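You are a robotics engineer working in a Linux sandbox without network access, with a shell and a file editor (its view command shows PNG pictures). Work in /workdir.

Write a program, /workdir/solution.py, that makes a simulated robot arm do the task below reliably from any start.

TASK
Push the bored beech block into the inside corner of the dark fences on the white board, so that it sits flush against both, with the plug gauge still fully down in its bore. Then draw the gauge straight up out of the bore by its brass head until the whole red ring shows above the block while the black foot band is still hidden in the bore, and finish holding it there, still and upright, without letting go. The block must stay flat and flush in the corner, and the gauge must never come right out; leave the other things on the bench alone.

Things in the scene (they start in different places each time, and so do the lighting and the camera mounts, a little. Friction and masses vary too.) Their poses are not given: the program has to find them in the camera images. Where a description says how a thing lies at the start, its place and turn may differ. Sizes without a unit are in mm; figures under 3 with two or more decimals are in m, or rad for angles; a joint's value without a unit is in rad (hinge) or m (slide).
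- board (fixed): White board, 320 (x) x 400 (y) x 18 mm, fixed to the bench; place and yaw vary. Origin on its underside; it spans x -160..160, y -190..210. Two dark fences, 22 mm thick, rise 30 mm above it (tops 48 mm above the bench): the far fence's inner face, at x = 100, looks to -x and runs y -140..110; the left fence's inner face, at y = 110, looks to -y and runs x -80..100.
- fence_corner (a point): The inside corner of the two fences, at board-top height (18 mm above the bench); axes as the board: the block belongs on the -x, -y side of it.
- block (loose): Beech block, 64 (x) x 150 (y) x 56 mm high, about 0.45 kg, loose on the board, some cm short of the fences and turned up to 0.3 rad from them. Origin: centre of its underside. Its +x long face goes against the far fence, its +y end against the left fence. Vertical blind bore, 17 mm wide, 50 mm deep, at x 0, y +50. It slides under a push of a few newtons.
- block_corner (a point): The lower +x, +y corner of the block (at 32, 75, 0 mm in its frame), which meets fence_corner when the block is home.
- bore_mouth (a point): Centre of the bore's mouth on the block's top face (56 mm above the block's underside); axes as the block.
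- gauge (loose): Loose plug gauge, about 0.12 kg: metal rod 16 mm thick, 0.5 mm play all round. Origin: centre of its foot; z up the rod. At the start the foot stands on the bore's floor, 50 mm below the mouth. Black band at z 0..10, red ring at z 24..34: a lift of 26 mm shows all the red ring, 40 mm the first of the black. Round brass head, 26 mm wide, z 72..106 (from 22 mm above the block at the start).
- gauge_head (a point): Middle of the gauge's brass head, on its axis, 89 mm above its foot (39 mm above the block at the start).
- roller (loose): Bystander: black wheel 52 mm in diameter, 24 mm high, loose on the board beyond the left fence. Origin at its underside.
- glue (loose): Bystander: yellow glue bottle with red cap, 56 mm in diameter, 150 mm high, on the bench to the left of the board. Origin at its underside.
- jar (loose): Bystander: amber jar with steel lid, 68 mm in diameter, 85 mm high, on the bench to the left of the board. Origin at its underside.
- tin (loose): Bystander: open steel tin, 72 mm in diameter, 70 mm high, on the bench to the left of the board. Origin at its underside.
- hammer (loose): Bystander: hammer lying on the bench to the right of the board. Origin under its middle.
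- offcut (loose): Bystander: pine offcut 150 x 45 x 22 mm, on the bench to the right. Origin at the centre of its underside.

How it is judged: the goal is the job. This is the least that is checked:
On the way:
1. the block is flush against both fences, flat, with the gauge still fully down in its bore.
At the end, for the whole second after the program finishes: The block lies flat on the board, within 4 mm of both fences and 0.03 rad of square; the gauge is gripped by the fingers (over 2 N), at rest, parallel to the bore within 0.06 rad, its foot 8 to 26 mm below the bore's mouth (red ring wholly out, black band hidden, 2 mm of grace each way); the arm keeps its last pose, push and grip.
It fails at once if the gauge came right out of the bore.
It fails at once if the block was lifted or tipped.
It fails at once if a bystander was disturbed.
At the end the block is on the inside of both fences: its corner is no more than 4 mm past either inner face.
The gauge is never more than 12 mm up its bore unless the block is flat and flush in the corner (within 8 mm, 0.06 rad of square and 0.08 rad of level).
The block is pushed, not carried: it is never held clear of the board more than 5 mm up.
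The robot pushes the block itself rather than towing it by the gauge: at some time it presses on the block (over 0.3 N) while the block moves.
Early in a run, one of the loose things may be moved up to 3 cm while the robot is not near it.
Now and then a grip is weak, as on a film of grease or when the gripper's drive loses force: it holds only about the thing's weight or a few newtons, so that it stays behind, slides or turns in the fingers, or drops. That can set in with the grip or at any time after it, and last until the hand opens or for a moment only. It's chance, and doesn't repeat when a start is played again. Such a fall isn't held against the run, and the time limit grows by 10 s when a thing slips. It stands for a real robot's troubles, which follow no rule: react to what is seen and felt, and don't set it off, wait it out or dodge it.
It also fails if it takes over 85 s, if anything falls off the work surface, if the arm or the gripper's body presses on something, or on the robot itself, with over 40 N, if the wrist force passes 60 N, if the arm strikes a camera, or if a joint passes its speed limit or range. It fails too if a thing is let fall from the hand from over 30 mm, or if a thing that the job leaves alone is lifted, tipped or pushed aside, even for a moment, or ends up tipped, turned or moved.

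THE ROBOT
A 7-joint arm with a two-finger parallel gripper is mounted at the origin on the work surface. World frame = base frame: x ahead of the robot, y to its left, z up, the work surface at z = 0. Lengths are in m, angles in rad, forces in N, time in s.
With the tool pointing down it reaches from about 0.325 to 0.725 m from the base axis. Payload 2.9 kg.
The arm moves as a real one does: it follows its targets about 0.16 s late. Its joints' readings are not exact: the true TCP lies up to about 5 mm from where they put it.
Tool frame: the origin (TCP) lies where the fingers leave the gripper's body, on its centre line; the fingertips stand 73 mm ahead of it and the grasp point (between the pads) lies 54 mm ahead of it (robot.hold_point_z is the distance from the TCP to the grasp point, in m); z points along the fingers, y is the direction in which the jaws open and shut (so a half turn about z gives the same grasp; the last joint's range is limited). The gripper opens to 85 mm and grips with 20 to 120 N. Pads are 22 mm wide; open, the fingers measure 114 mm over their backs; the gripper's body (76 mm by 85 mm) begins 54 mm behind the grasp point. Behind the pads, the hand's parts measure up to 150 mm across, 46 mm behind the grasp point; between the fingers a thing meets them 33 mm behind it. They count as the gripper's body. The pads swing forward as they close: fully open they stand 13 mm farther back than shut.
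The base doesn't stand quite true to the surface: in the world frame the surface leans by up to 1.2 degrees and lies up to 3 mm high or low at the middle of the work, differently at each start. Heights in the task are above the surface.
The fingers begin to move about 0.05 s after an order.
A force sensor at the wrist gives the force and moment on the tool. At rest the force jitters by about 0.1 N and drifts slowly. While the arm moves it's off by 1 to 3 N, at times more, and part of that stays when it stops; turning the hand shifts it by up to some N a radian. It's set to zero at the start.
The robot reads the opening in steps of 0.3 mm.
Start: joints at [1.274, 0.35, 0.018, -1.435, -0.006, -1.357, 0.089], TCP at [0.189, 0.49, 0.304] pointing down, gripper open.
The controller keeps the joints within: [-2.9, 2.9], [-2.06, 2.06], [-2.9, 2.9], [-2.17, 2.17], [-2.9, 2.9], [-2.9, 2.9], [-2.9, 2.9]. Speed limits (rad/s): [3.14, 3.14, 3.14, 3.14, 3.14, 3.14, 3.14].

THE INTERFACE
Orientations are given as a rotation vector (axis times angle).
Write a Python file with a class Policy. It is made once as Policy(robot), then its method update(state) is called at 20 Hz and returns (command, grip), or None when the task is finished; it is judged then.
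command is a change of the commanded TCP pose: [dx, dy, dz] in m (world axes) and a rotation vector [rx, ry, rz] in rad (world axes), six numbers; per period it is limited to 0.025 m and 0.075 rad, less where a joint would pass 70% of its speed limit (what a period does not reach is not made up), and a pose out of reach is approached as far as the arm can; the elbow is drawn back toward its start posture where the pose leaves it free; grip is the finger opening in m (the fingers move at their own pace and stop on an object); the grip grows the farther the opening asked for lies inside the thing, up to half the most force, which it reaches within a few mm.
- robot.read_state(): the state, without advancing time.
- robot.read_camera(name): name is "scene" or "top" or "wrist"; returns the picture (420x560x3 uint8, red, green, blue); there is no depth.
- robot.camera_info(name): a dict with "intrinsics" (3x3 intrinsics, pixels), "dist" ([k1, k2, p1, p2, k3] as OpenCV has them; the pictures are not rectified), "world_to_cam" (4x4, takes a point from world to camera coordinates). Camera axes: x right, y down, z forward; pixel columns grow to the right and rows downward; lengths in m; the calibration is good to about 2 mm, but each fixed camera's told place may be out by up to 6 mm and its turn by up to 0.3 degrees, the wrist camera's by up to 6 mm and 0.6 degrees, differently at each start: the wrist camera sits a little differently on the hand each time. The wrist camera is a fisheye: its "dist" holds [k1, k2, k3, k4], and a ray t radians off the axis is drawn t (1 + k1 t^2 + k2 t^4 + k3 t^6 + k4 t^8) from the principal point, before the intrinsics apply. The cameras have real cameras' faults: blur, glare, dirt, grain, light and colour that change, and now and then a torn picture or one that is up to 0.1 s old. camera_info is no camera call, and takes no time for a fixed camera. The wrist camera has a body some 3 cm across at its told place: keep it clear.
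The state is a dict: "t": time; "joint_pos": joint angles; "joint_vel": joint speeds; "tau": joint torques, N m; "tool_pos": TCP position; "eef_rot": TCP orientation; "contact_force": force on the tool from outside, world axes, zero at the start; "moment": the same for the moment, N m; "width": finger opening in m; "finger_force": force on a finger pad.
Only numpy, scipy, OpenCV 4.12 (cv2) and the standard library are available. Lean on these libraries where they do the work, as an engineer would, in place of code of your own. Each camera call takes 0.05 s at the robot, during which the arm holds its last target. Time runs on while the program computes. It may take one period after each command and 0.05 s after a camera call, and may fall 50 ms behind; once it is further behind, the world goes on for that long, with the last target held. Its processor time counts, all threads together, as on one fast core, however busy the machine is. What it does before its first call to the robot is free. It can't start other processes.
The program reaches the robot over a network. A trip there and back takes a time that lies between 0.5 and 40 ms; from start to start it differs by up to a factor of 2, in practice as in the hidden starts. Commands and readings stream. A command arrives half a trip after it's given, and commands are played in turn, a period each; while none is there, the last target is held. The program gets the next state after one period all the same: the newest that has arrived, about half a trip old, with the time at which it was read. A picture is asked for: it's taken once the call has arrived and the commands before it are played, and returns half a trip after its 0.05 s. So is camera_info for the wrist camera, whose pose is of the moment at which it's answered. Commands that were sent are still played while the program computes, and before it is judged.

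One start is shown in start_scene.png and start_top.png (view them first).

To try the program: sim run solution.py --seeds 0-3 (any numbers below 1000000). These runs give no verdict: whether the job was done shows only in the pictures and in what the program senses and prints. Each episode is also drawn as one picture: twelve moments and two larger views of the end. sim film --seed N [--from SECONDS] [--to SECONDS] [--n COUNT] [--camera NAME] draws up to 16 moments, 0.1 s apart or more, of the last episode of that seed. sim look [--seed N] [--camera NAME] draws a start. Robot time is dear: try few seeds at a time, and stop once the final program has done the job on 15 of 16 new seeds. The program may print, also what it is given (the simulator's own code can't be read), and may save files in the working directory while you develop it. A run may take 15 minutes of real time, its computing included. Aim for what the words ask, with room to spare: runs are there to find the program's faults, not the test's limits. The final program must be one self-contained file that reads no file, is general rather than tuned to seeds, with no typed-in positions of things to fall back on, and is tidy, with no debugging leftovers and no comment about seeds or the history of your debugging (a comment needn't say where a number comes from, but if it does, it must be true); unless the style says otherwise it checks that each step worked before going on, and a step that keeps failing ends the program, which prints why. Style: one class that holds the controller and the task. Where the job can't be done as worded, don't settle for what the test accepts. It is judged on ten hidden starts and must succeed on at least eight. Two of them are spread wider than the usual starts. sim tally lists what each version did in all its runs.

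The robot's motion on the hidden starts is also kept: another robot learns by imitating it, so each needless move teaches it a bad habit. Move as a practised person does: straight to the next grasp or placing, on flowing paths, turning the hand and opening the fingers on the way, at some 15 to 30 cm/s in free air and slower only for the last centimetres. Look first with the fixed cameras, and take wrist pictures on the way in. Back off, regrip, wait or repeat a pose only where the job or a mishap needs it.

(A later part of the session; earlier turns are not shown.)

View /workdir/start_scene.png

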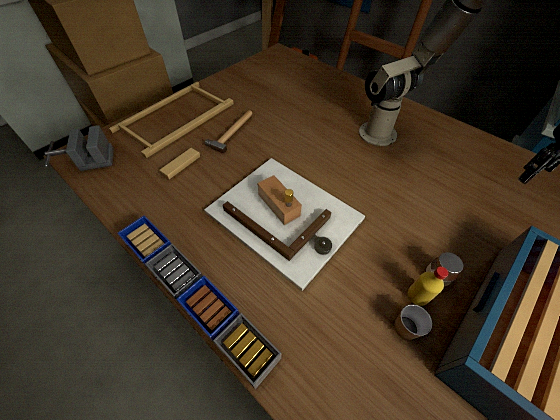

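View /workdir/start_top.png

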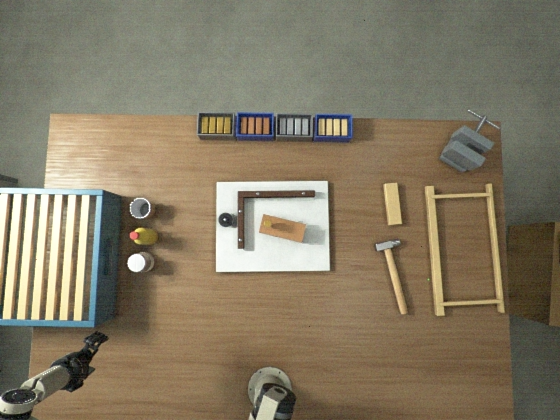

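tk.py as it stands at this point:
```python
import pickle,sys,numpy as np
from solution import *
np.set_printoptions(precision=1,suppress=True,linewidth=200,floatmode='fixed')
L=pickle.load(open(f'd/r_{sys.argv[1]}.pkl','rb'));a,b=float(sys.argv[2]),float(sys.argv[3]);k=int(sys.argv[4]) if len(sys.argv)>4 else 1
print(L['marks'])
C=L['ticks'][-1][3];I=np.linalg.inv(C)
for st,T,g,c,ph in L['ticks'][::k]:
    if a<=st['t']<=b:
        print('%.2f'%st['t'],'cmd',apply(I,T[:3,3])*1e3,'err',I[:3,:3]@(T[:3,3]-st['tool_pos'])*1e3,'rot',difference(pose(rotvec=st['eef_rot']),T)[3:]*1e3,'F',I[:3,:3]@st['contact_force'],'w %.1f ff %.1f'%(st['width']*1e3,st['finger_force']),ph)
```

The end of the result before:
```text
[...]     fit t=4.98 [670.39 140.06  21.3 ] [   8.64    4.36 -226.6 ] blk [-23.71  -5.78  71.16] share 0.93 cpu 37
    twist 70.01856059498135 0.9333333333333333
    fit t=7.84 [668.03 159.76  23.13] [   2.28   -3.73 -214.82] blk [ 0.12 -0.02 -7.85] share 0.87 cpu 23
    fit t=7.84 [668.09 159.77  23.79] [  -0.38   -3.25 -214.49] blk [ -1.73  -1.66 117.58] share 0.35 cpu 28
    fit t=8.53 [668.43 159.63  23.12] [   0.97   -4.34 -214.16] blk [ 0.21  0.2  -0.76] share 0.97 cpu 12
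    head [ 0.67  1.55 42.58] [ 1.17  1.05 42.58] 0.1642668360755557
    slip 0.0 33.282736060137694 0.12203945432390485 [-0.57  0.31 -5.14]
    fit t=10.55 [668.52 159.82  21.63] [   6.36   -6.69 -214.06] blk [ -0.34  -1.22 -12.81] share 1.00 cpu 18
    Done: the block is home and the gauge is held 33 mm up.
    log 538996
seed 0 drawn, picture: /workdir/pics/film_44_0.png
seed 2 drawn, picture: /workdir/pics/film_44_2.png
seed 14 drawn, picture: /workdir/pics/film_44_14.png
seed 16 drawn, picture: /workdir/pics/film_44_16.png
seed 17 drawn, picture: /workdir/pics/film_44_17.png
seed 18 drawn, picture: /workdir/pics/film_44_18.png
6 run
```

```bash
cd /workdir; python3 sh.py 538996; python3 - <<'E'
import pickle,glob,numpy as np
for fn in sorted(glob.glob('d/r_*.pkl'))[-20:]:
    L=pickle.load(open(fn,'rb'));T=L['ticks']
    g=[i for i,k in enumerate(T) if k[4].startswith('draw')]
    if not g: continue
    f0=np.mean([k[0]['contact_force'] for k in T[g[0]-9:g[0]-5]],0);F=np.array([T[i][0]['contact_force'] for i in g])-f0
    print(fn,'Fz min %.1f max %.1f lat %.1f end'%(F[:,2].min(),F[:,2].max(),np.hypot(F[:,0],F[:,1]).max()),F[-3:].mean(0).round(1))
E
```

View /workdir/d/a.png

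```text
3 2.8917 [670.9 159.5  22.0] [   0.2  -11.7 -214.6] [-49.6 -70.3  42.3] 0.45 [ 0.1 -0.6  0.3]
4 3.3667 [671.5 159.4  22.4] [  -0.2   -7.6 -218.8] [-50.0 -70.8  46.7] 0.49 [ 0.1 -1.4 -0.0]
5 4.9833 [670.4 140.1  21.3] [   8.6    4.4 -226.6] [-23.7  -5.8  71.2] 0.17 [-0.5 -0.6  0.5]
6 7.8417 [668.1 159.8  23.8] [  -0.4   -3.3 -214.5] [ -1.7  -1.7 117.6] 0.35 [ 0.9 -0.7 -0.2]
7 8.525 [668.4 159.6  23.1] [   1.0   -4.3 -214.2] [ 0.2  0.2 -0.8] 0.97 [ 1.0 -1.0 -0.7]
10 10.55 [668.5 159.8  21.6] [   6.4   -6.7 -214.1] [ -0.3  -1.2 -12.8] 1.0 [ 1.1 -0.3  0.3]
d/r_466097.pkl Fz min -2.1 max 0.7 lat 2.1 end [-0.6 -0.  -1.6]
d/r_474411.pkl Fz min -2.4 max -0.8 lat 1.6 end [-0.4  0.4 -1.5]
d/r_474433.pkl Fz min -1.8 max -0.6 lat 1.2 end [-0.9 -0.5 -1.4]
d/r_474473.pkl Fz min -3.0 max -1.0 lat 1.4 end [-1.1 -0.3 -1.9]
d/r_475070.pkl Fz min -2.2 max 0.4 lat 0.9 end [-0.  -0.8 -1.8]
d/r_483188.pkl Fz min -2.5 max -0.6 lat 3.2 end [-2.5 -1.5 -2. ]
d/r_483321.pkl Fz min -2.3 max 9.8 lat 2.4 end [-2.1 -0.6 -2.2]
d/r_483524.pkl Fz min -2.5 max -1.0 lat 1.1 end [-0.9 -0.3 -1.6]
d/r_483833.pkl Fz min -2.2 max 0.9 lat 0.7 end [-0.3  0.3 -1.7]
d/r_489352.pkl Fz min -2.5 max 1.4 lat 0.7 end [-0.4 -0.1 -1.7]
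d/r_489462.pkl Fz min -1.9 max -0.7 lat 0.9 end [-0.5 -0.2 -1.8]
d/r_489595.pkl Fz min -2.0 max -0.6 lat 2.8 end [-2.7 -0.2 -1.8]
d/r_489849.pkl Fz min -2.9 max -0.8 lat 3.5 end [-0.5 -2.4 -1.9]
d/r_491177.pkl Fz min -1.9 max -0.2 lat 2.0 end [-1.9 -0.1 -1.4]
d/r_491403.pkl Fz min -2.7 max -0.1 lat 1.9 end [-1.1 -0.2 -1.8]
d/r_536859.pkl Fz min -2.4 max 4.6 lat 2.5 end [-1.3 -0.1 -1.7]
d/r_536908.pkl Fz min -2.3 max -0.6 lat 1.9 end [-1.6  0.2 -2. ]
d/r_536938.pkl Fz min -2.3 max -0.9 lat 1.7 end [-1.2  0.8 -2.1]
d/r_538996.pkl Fz min -1.8 max 5.3 lat 1.1 end [-0.6 -0.1 -1.5]
d/r_539036.pkl Fz min -1.7 max -0.9 lat 1.4 end [-0.5  0.5 -1.5]
```

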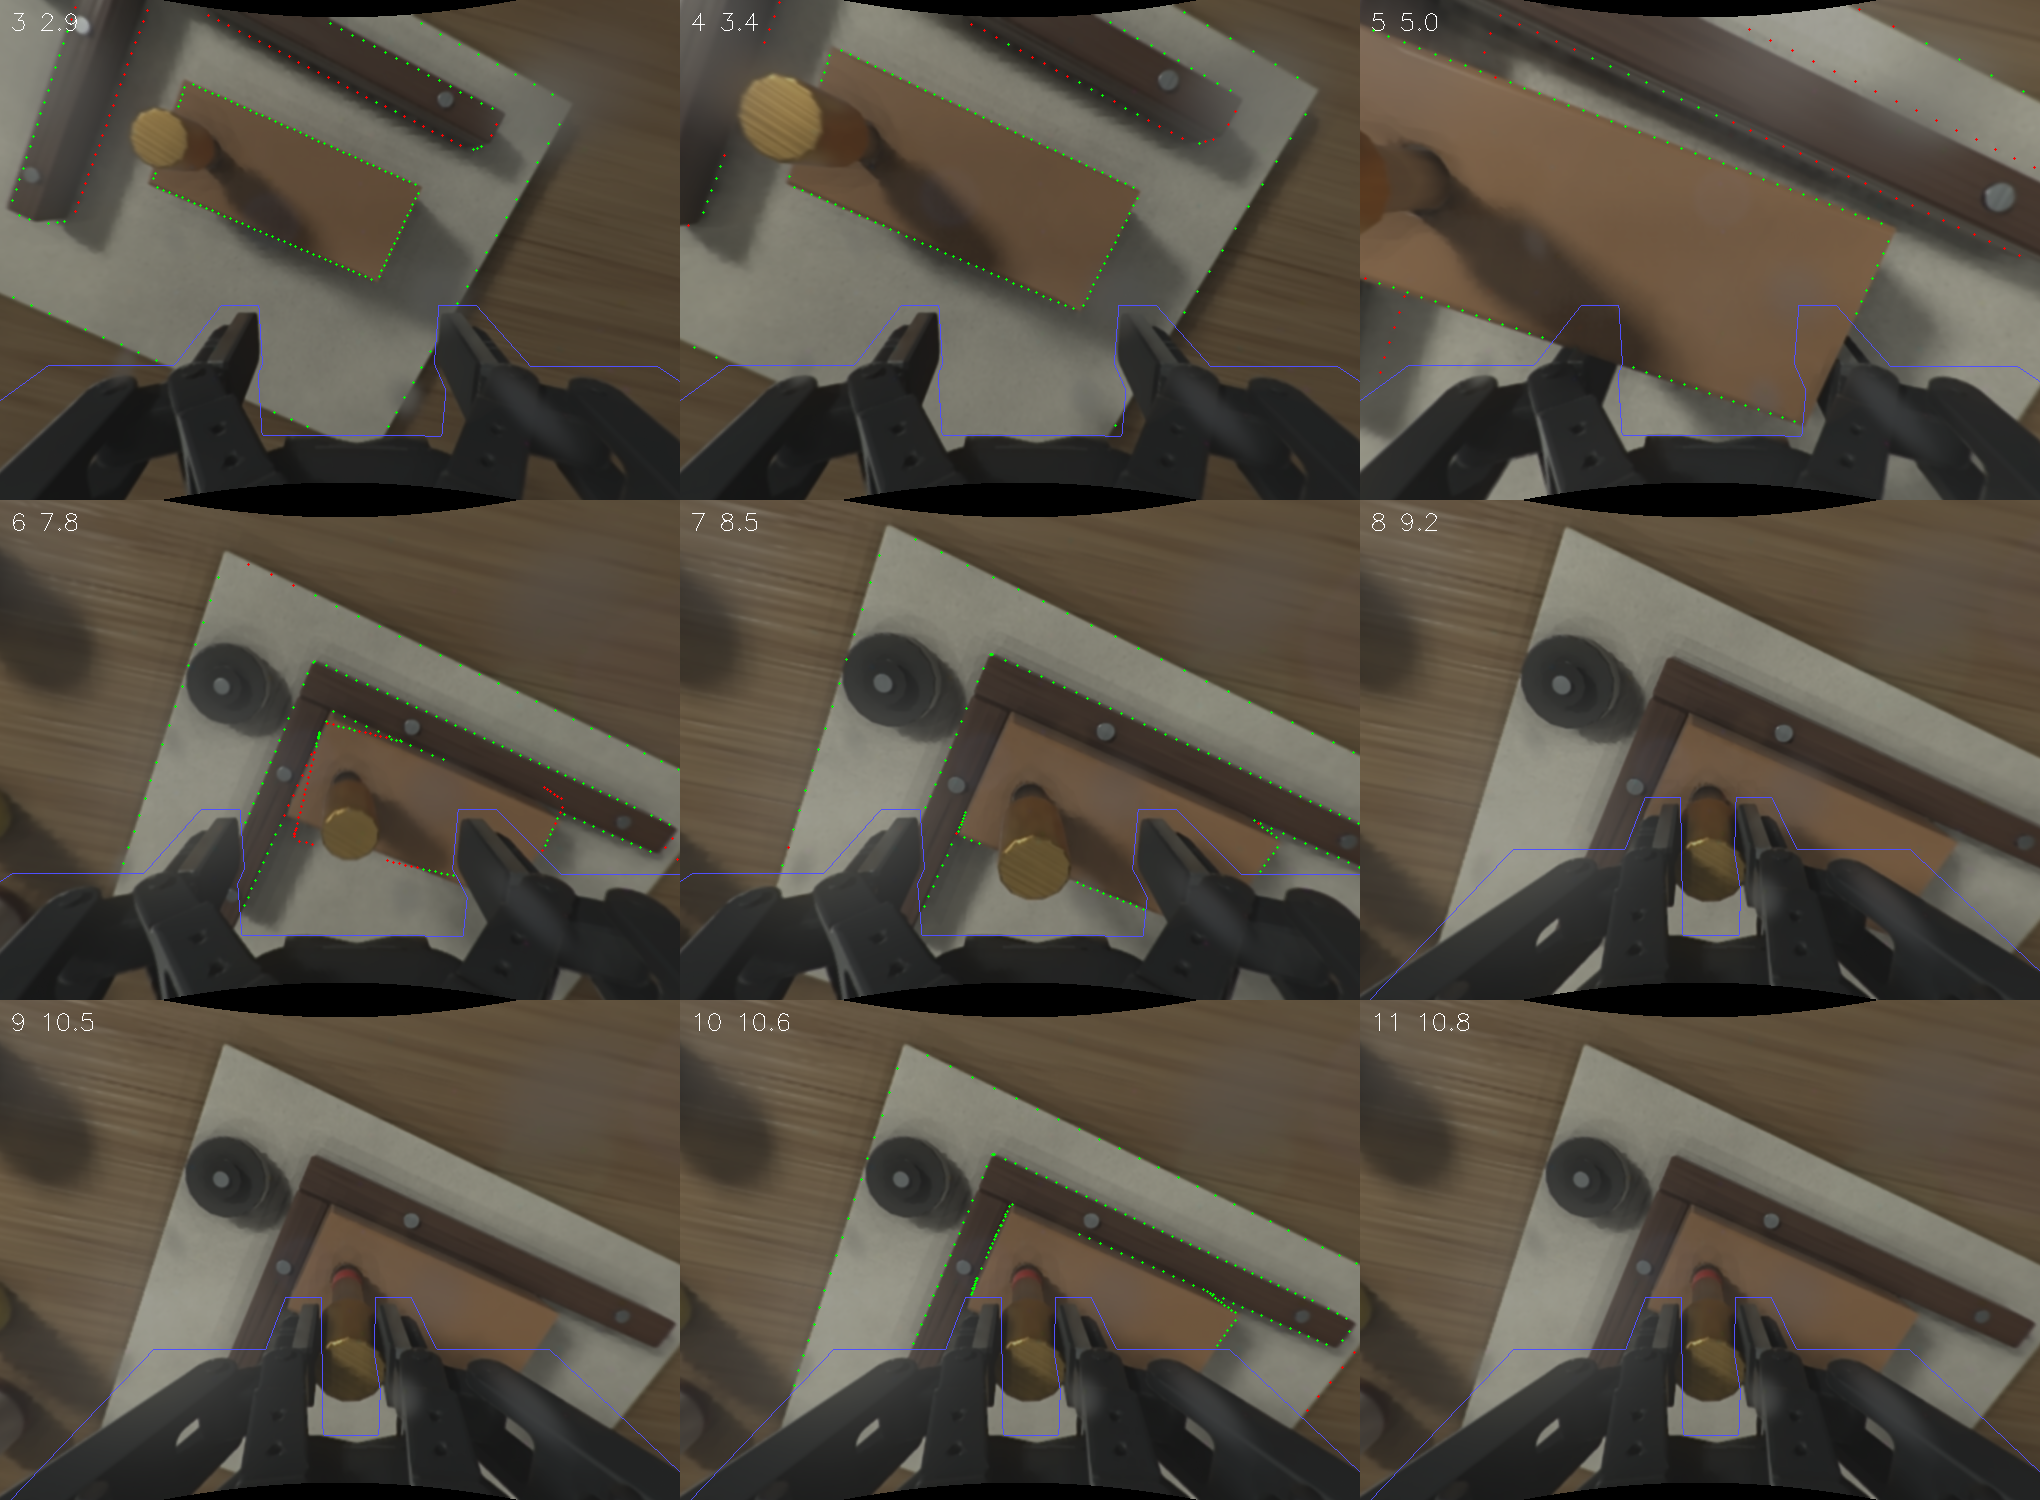

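```bash
cd /workdir; python3 tk.py 483188 8.7 11.2 2 | cut -c1-130;  python3 tk.py 489849 11.5 14 2 | cut -c1-130; python3 tk.py 489595 8.9 11.3 2 | cut -c1-130
```

```text
[]
8.71 cmd [-31.3 -24.5 156.0] err [0.8 1.8 1.0] rot [-5.0 -1.5 -1.8] F [ 0.2 -0.2 -0.1] w 85.0 ff 0.0 grip_gauge/move
8.81 cmd [-31.0 -23.9 156.4] err [0.8 2.8 1.4] rot [-5.1 -1.1 -0.4] F [-0.0 -0.1  0.0] w 74.0 ff 0.0 grip_gauge/move
8.91 cmd [-31.0 -23.9 156.4] err [0.9 3.1 2.1] rot [-1.3 -2.5  1.8] F [ 0.2 -0.3 -0.1] w 59.9 ff 0.0 grip_gauge/wait
9.01 cmd [-31.0 -23.9 156.4] err [0.5 2.8 1.3] rot [ 1.0 -3.2  2.9] F [0.1 0.3 0.0] w 44.8 ff 0.0 grip_gauge/wait
9.11 cmd [-31.0 -23.9 156.4] err [-0.0  1.9  0.2] rot [ 1.3 -1.7  2.6] F [-0.0  0.1 -0.4] w 29.2 ff 0.0 grip_gauge/wait
9.21 cmd [-31.0 -23.9 156.4] err [ 0.0  1.1 -0.2] rot [ 1.4 -1.7  1.7] F [ 0.0 -0.1 -1.4] w 24.3 ff 59.4 grip_gauge/wait
9.38 cmd [-31.0 -23.9 157.6] err [0.2 0.5 1.0] rot [ 2.0 -2.0  0.7] F [-0.3 -0.5 -0.6] w 24.3 ff 59.4 draw_gauge/move
9.47 cmd [-31.0 -23.9 160.2] err [0.3 0.3 3.4] rot [ 2.4 -2.4  0.3] F [-0.1 -1.0 -1.7] w 24.3 ff 59.3 draw_gauge/move
9.57 cmd [-31.0 -23.8 164.3] err [0.4 0.1 6.9] rot [ 3.4 -3.6 -0.3] F [ 0.3 -1.0 -1.9] w 24.3 ff 59.2 draw_gauge/move
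9.68 cmd [-31.0 -23.8 169.3] err [ 0.3  0.2 10.8] rot [ 3.1 -5.3  0.3] F [ 0.3 -0.7 -1.5] w 24.3 ff 59.2 draw_gauge/move
9.78 cmd [-31.0 -23.8 174.3] err [ 0.1  0.3 13.5] rot [ 3.2 -6.6  0.6] F [ 0.2 -0.9 -2.5] w 24.3 ff 59.2 draw_gauge/move
9.88 cmd [-31.0 -23.7 179.3] err [ 0.1  0.3 12.7] rot [ 3.0 -5.7  0.6] F [ 0.5 -0.8 -1.6] w 24.3 ff 59.2 draw_gauge/move
9.97 cmd [-31.0 -23.7 183.9] err [ 0.3  0.4 10.9] rot [ 2.9 -4.8  0.6] F [ 0.2 -1.1 -2.0] w 24.3 ff 59.2 draw_gauge/move
10.07 cmd [-31.0 -23.7 187.2] err [0.2 0.5 8.5] rot [ 2.4 -3.4  0.9] F [-1.0 -1.3 -2.2] w 24.3 ff 59.2 draw_gauge/move
10.18 cmd [-31.0 -23.6 189.2] err [0.1 0.7 5.6] rot [ 2.0 -2.5  1.2] F [-0.9 -1.6 -2.1] w 24.3 ff 59.2 draw_gauge/move
10.28 cmd [-31.0 -23.6 189.4] err [-0.0  0.7  2.3] rot [ 1.7 -2.0  1.5] F [-1.2 -1.4 -1.9] w 24.3 ff 59.2 draw_gauge/wait
10.38 cmd [-31.0 -23.6 189.4] err [-0.0  0.7  0.3] rot [ 1.7 -1.7  1.4] F [-1.8 -1.9 -1.8] w 24.3 ff 59.2 draw_gauge/wait
10.47 cmd [-31.0 -23.6 189.4] err [-0.1  0.7 -0.4] rot [ 1.6 -1.6  1.5] F [-1.8 -1.7 -2.1] w 24.3 ff 59.2 draw_gauge/wait
10.57 cmd [-31.0 -23.6 189.4] err [-0.1  0.7 -0.6] rot [ 1.5 -1.5  1.6] F [-2.0 -1.8 -2.0] w 24.3 ff 59.2 draw_gauge/wait
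10.74 cmd [-31.0 -23.6 189.4] err [-0.2  0.7 -0.8] rot [ 1.5 -1.3  1.6] F [-2.1 -1.8 -2.1] w 24.3 ff 59.2 draw_gauge/wait
10.84 cmd [-31.0 -23.6 189.4] err [-0.2  0.7 -0.9] rot [ 1.5 -1.1  1.6] F [-2.5 -2.0 -2.1] w 24.3 ff 59.2 draw_gauge/wait
[]
11.54 cmd [-31.3 -24.7 156.3] err [1.1 1.0 0.9] rot [ 0.8 -1.2 -1.8] F [-0.4 -0.3  0.0] w 80.4 ff 0.0 grip_gauge/move
11.64 cmd [-31.3 -24.7 156.3] err [ 0.8 -0.1  0.9] rot [ 0.2 -1.2 -1.7] F [0.3 0.0 0.0] w 66.9 ff 0.0 grip_gauge/wait
11.74 cmd [-31.3 -24.7 156.3] err [ 0.4 -1.3  1.0] rot [-0.5 -1.2 -2.2] F [ 0.0 -0.2  0.1] w 52.5 ff 0.0 grip_gauge/wait
11.84 cmd [-31.3 -24.7 156.3] err [ 0.6 -1.7  1.0] rot [-0.8 -2.3 -2.2] F [-0.2 -0.0 -0.3] w 36.8 ff 0.0 grip_gauge/wait
11.94 cmd [-31.3 -24.7 156.3] err [ 0.5 -1.1  0.6] rot [ 0.4 -1.9 -2.4] F [ 0.9 -2.5 -0.9] w 24.3 ff 60.6 grip_gauge/wait
12.04 cmd [-31.3 -24.6 156.7] err [ 0.3 -1.4  1.0] rot [-0.1 -1.8 -2.9] F [ 0.8 -2.1 -0.8] w 24.3 ff 60.8 draw_gauge/move
12.20 cmd [-31.3 -24.6 158.6] err [ 0.2 -1.4  2.6] rot [ 0.2 -2.3 -2.9] F [ 0.8 -2.8 -2.2] w 24.3 ff 60.7 draw_gauge/move
12.30 cmd [-31.3 -24.6 162.0] err [ 0.1 -1.5  5.5] rot [ 0.6 -3.0 -3.3] F [ 0.9 -2.8 -1.9] w 24.3 ff 60.7 draw_gauge/move
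12.40 cmd [-31.3 -24.6 166.7] err [-0.1 -1.5  9.3] rot [ 1.1 -4.5 -3.8] F [ 0.5 -2.7 -2.2] w 24.3 ff 60.7 draw_gauge/move
12.50 cmd [-31.3 -24.6 171.7] err [-0.1 -1.6 12.0] rot [ 1.7 -6.0 -4.4] F [ 1.2 -3.2 -2.8] w 24.3 ff 60.6 draw_gauge/move
12.60 cmd [-31.3 -24.6 176.7] err [-0.2 -1.7 11.7] rot [ 1.1 -4.8 -3.7] F [ 0.4 -2.9 -1.9] w 24.3 ff 60.7 draw_gauge/move
12.70 cmd [-31.3 -24.6 181.7] err [-0.1 -1.7 10.9] rot [ 0.4 -3.6 -2.8] F [ 0.4 -2.8 -1.7] w 24.3 ff 60.7 draw_gauge/move
12.80 cmd [-31.3 -24.6 185.6] err [-0.0 -1.8  9.4] rot [-0.3 -2.7 -2.2] F [ 0.1 -2.2 -2.0] w 24.3 ff 60.8 draw_gauge/move
12.90 cmd [-31.3 -24.6 188.3] err [-0.0 -1.8  7.0] rot [-0.9 -2.1 -1.8] F [-0.4 -2.0 -1.8] w 24.3 ff 60.8 draw_gauge/move
13.00 cmd [-31.3 -24.6 189.3] err [-0.0 -1.8  3.9] rot [-1.2 -2.0 -1.7] F [-0.6 -2.1 -1.8] w 24.3 ff 60.8 draw_gauge/move
13.10 cmd [-31.3 -24.6 189.3] err [ 0.0 -1.8  1.2] rot [-1.5 -2.0 -1.6] F [-0.5 -2.1 -1.8] w 24.3 ff 60.8 draw_gauge/wait
13.20 cmd [-31.3 -24.6 189.3] err [ 0.0 -1.8 -0.1] rot [-1.6 -2.0 -1.5] F [-0.5 -2.2 -1.9] w 24.3 ff 60.8 draw_gauge/wait
13.30 cmd [-31.3 -24.6 189.3] err [ 0.0 -1.8 -0.4] rot [-1.7 -2.1 -1.4] F [-0.5 -2.4 -1.9] w 24.3 ff 60.8 draw_gauge/wait
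13.46 cmd [-31.3 -24.6 189.3] err [ 0.0 -1.8 -0.6] rot [-1.9 -2.1 -1.3] F [-0.6 -2.3 -2.1] w 24.3 ff 60.8 draw_gauge/wait
13.56 cmd [-31.3 -24.6 189.3] err [ 0.0 -1.8 -0.7] rot [-1.9 -2.1 -1.2] F [-0.8 -2.3 -2.1] w 24.3 ff 60.8 draw_gauge/wait
13.66 cmd [-31.3 -24.6 189.3] err [ 0.0 -1.8 -0.7] rot [-1.9 -2.1 -1.2] F [-0.7 -2.3 -2.1] w 24.3 ff 60.8 
[]
8.95 cmd [-31.4 -24.6 156.3] err [1.8 0.3 0.6] rot [-2.4 -2.6 -1.8] F [-0.7  0.1  0.2] w 85.0 ff 0.0 grip_gauge/move
9.05 cmd [-31.3 -24.6 156.3] err [1.9 0.2 0.6] rot [-1.6 -2.2 -1.8] F [-0.6  0.5  0.2] w 74.0 ff 0.0 grip_gauge/wait
9.15 cmd [-31.3 -24.6 156.3] err [1.8 0.2 1.1] rot [ 0.2 -2.2 -1.7] F [-0.4  0.2  0.1] w 59.9 ff 0.0 grip_gauge/wait
9.25 cmd [-31.3 -24.6 156.3] err [1.5 0.5 1.3] rot [ 1.2 -2.5 -1.1] F [-0.8 -0.1  0.2] w 44.8 ff 0.0 grip_gauge/wait
9.35 cmd [-31.3 -24.6 156.3] err [0.7 0.5 0.5] rot [ 1.1 -1.5 -0.2] F [-0.6  0.3  0.2] w 29.2 ff 0.0 grip_gauge/wait
9.45 cmd [-31.3 -24.6 156.3] err [0.2 0.5 0.2] rot [ 0.9 -1.1  0.4] F [-1.1  0.1  1.0] w 24.3 ff 60.0 grip_gauge/wait
9.61 cmd [-31.3 -24.6 157.5] err [0.1 0.6 1.2] rot [ 0.8 -1.7  0.9] F [-0.8  0.5 -0.9] w 24.3 ff 59.7 draw_gauge/move
9.71 cmd [-31.3 -24.5 160.1] err [0.0 0.6 3.7] rot [ 0.9 -2.1  0.9] F [-1.2  0.4 -1.3] w 24.3 ff 59.7 draw_gauge/move
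9.81 cmd [-31.3 -24.5 164.2] err [-0.0  0.6  7.2] rot [ 1.4 -3.0  0.9] F [-1.2  0.8 -1.3] w 24.3 ff 59.6 draw_gauge/move
9.91 cmd [-31.3 -24.5 169.2] err [-0.1  0.6 11.2] rot [ 2.4 -4.9  1.0] F [-1.0  0.6 -1.4] w 24.3 ff 59.6 draw_gauge/move
10.01 cmd [-31.3 -24.5 174.2] err [-0.1  0.6 13.3] rot [ 2.7 -5.8  1.0] F [-1.2  0.9 -1.4] w 24.3 ff 59.6 draw_gauge/move
10.11 cmd [-31.3 -24.5 179.2] err [-0.1  0.6 12.3] rot [ 2.3 -4.8  1.0] F [-1.5  0.7 -1.7] w 24.3 ff 59.5 draw_gauge/move
10.21 cmd [-31.3 -24.5 183.8] err [ 0.0  0.7 10.8] rot [ 2.0 -4.0  0.9] F [-1.5  0.8 -1.4] w 24.3 ff 59.5 draw_gauge/move
10.31 cmd [-31.3 -24.4 187.1] err [0.1 0.7 8.4] rot [ 1.7 -3.1  0.8] F [-1.1  0.5 -1.4] w 24.3 ff 59.5 draw_gauge/move
10.41 cmd [-31.3 -24.4 189.1] err [0.1 0.5 5.6] rot [ 1.4 -2.2  0.5] F [-2.1  0.7 -1.0] w 24.3 ff 59.5 draw_gauge/move
10.51 cmd [-31.3 -24.4 189.3] err [0.1 0.5 2.5] rot [ 1.1 -1.7  0.5] F [-2.5  0.2 -1.2] w 24.3 ff 59.5 draw_gauge/wait
10.61 cmd [-31.3 -24.4 189.3] err [0.1 0.4 0.5] rot [ 0.9 -1.4  0.5] F [-2.7  0.3 -1.3] w 24.3 ff 59.5 draw_gauge/wait
10.71 cmd [-31.3 -24.4 189.3] err [ 0.1  0.4 -0.2] rot [ 0.9 -1.2  0.4] F [-2.8 -0.0 -1.3] w 24.3 ff 59.5 draw_gauge/wait
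10.81 cmd [-31.3 -24.4 189.3] err [ 0.0  0.3 -0.4] rot [ 0.9 -1.2  0.4] F [-2.8 -0.1 -1.3] w 24.3 ff 59.4 draw_gauge/wait
10.97 cmd [-31.3 -24.4 189.3] err [-0.0  0.3 -0.6] rot [ 0.8 -1.0  0.4] F [-3.1 -0.3 -1.5] w 24.3 ff 59.4 draw_gauge/wait
11.07 cmd [-31.3 -24.4 189.3] err [-0.0  0.3 -0.6] rot [ 0.8 -0.9  0.3] F [-3.3 -0.3 -1.5] w 24.3 ff 59.4 draw_gauge/wait
```

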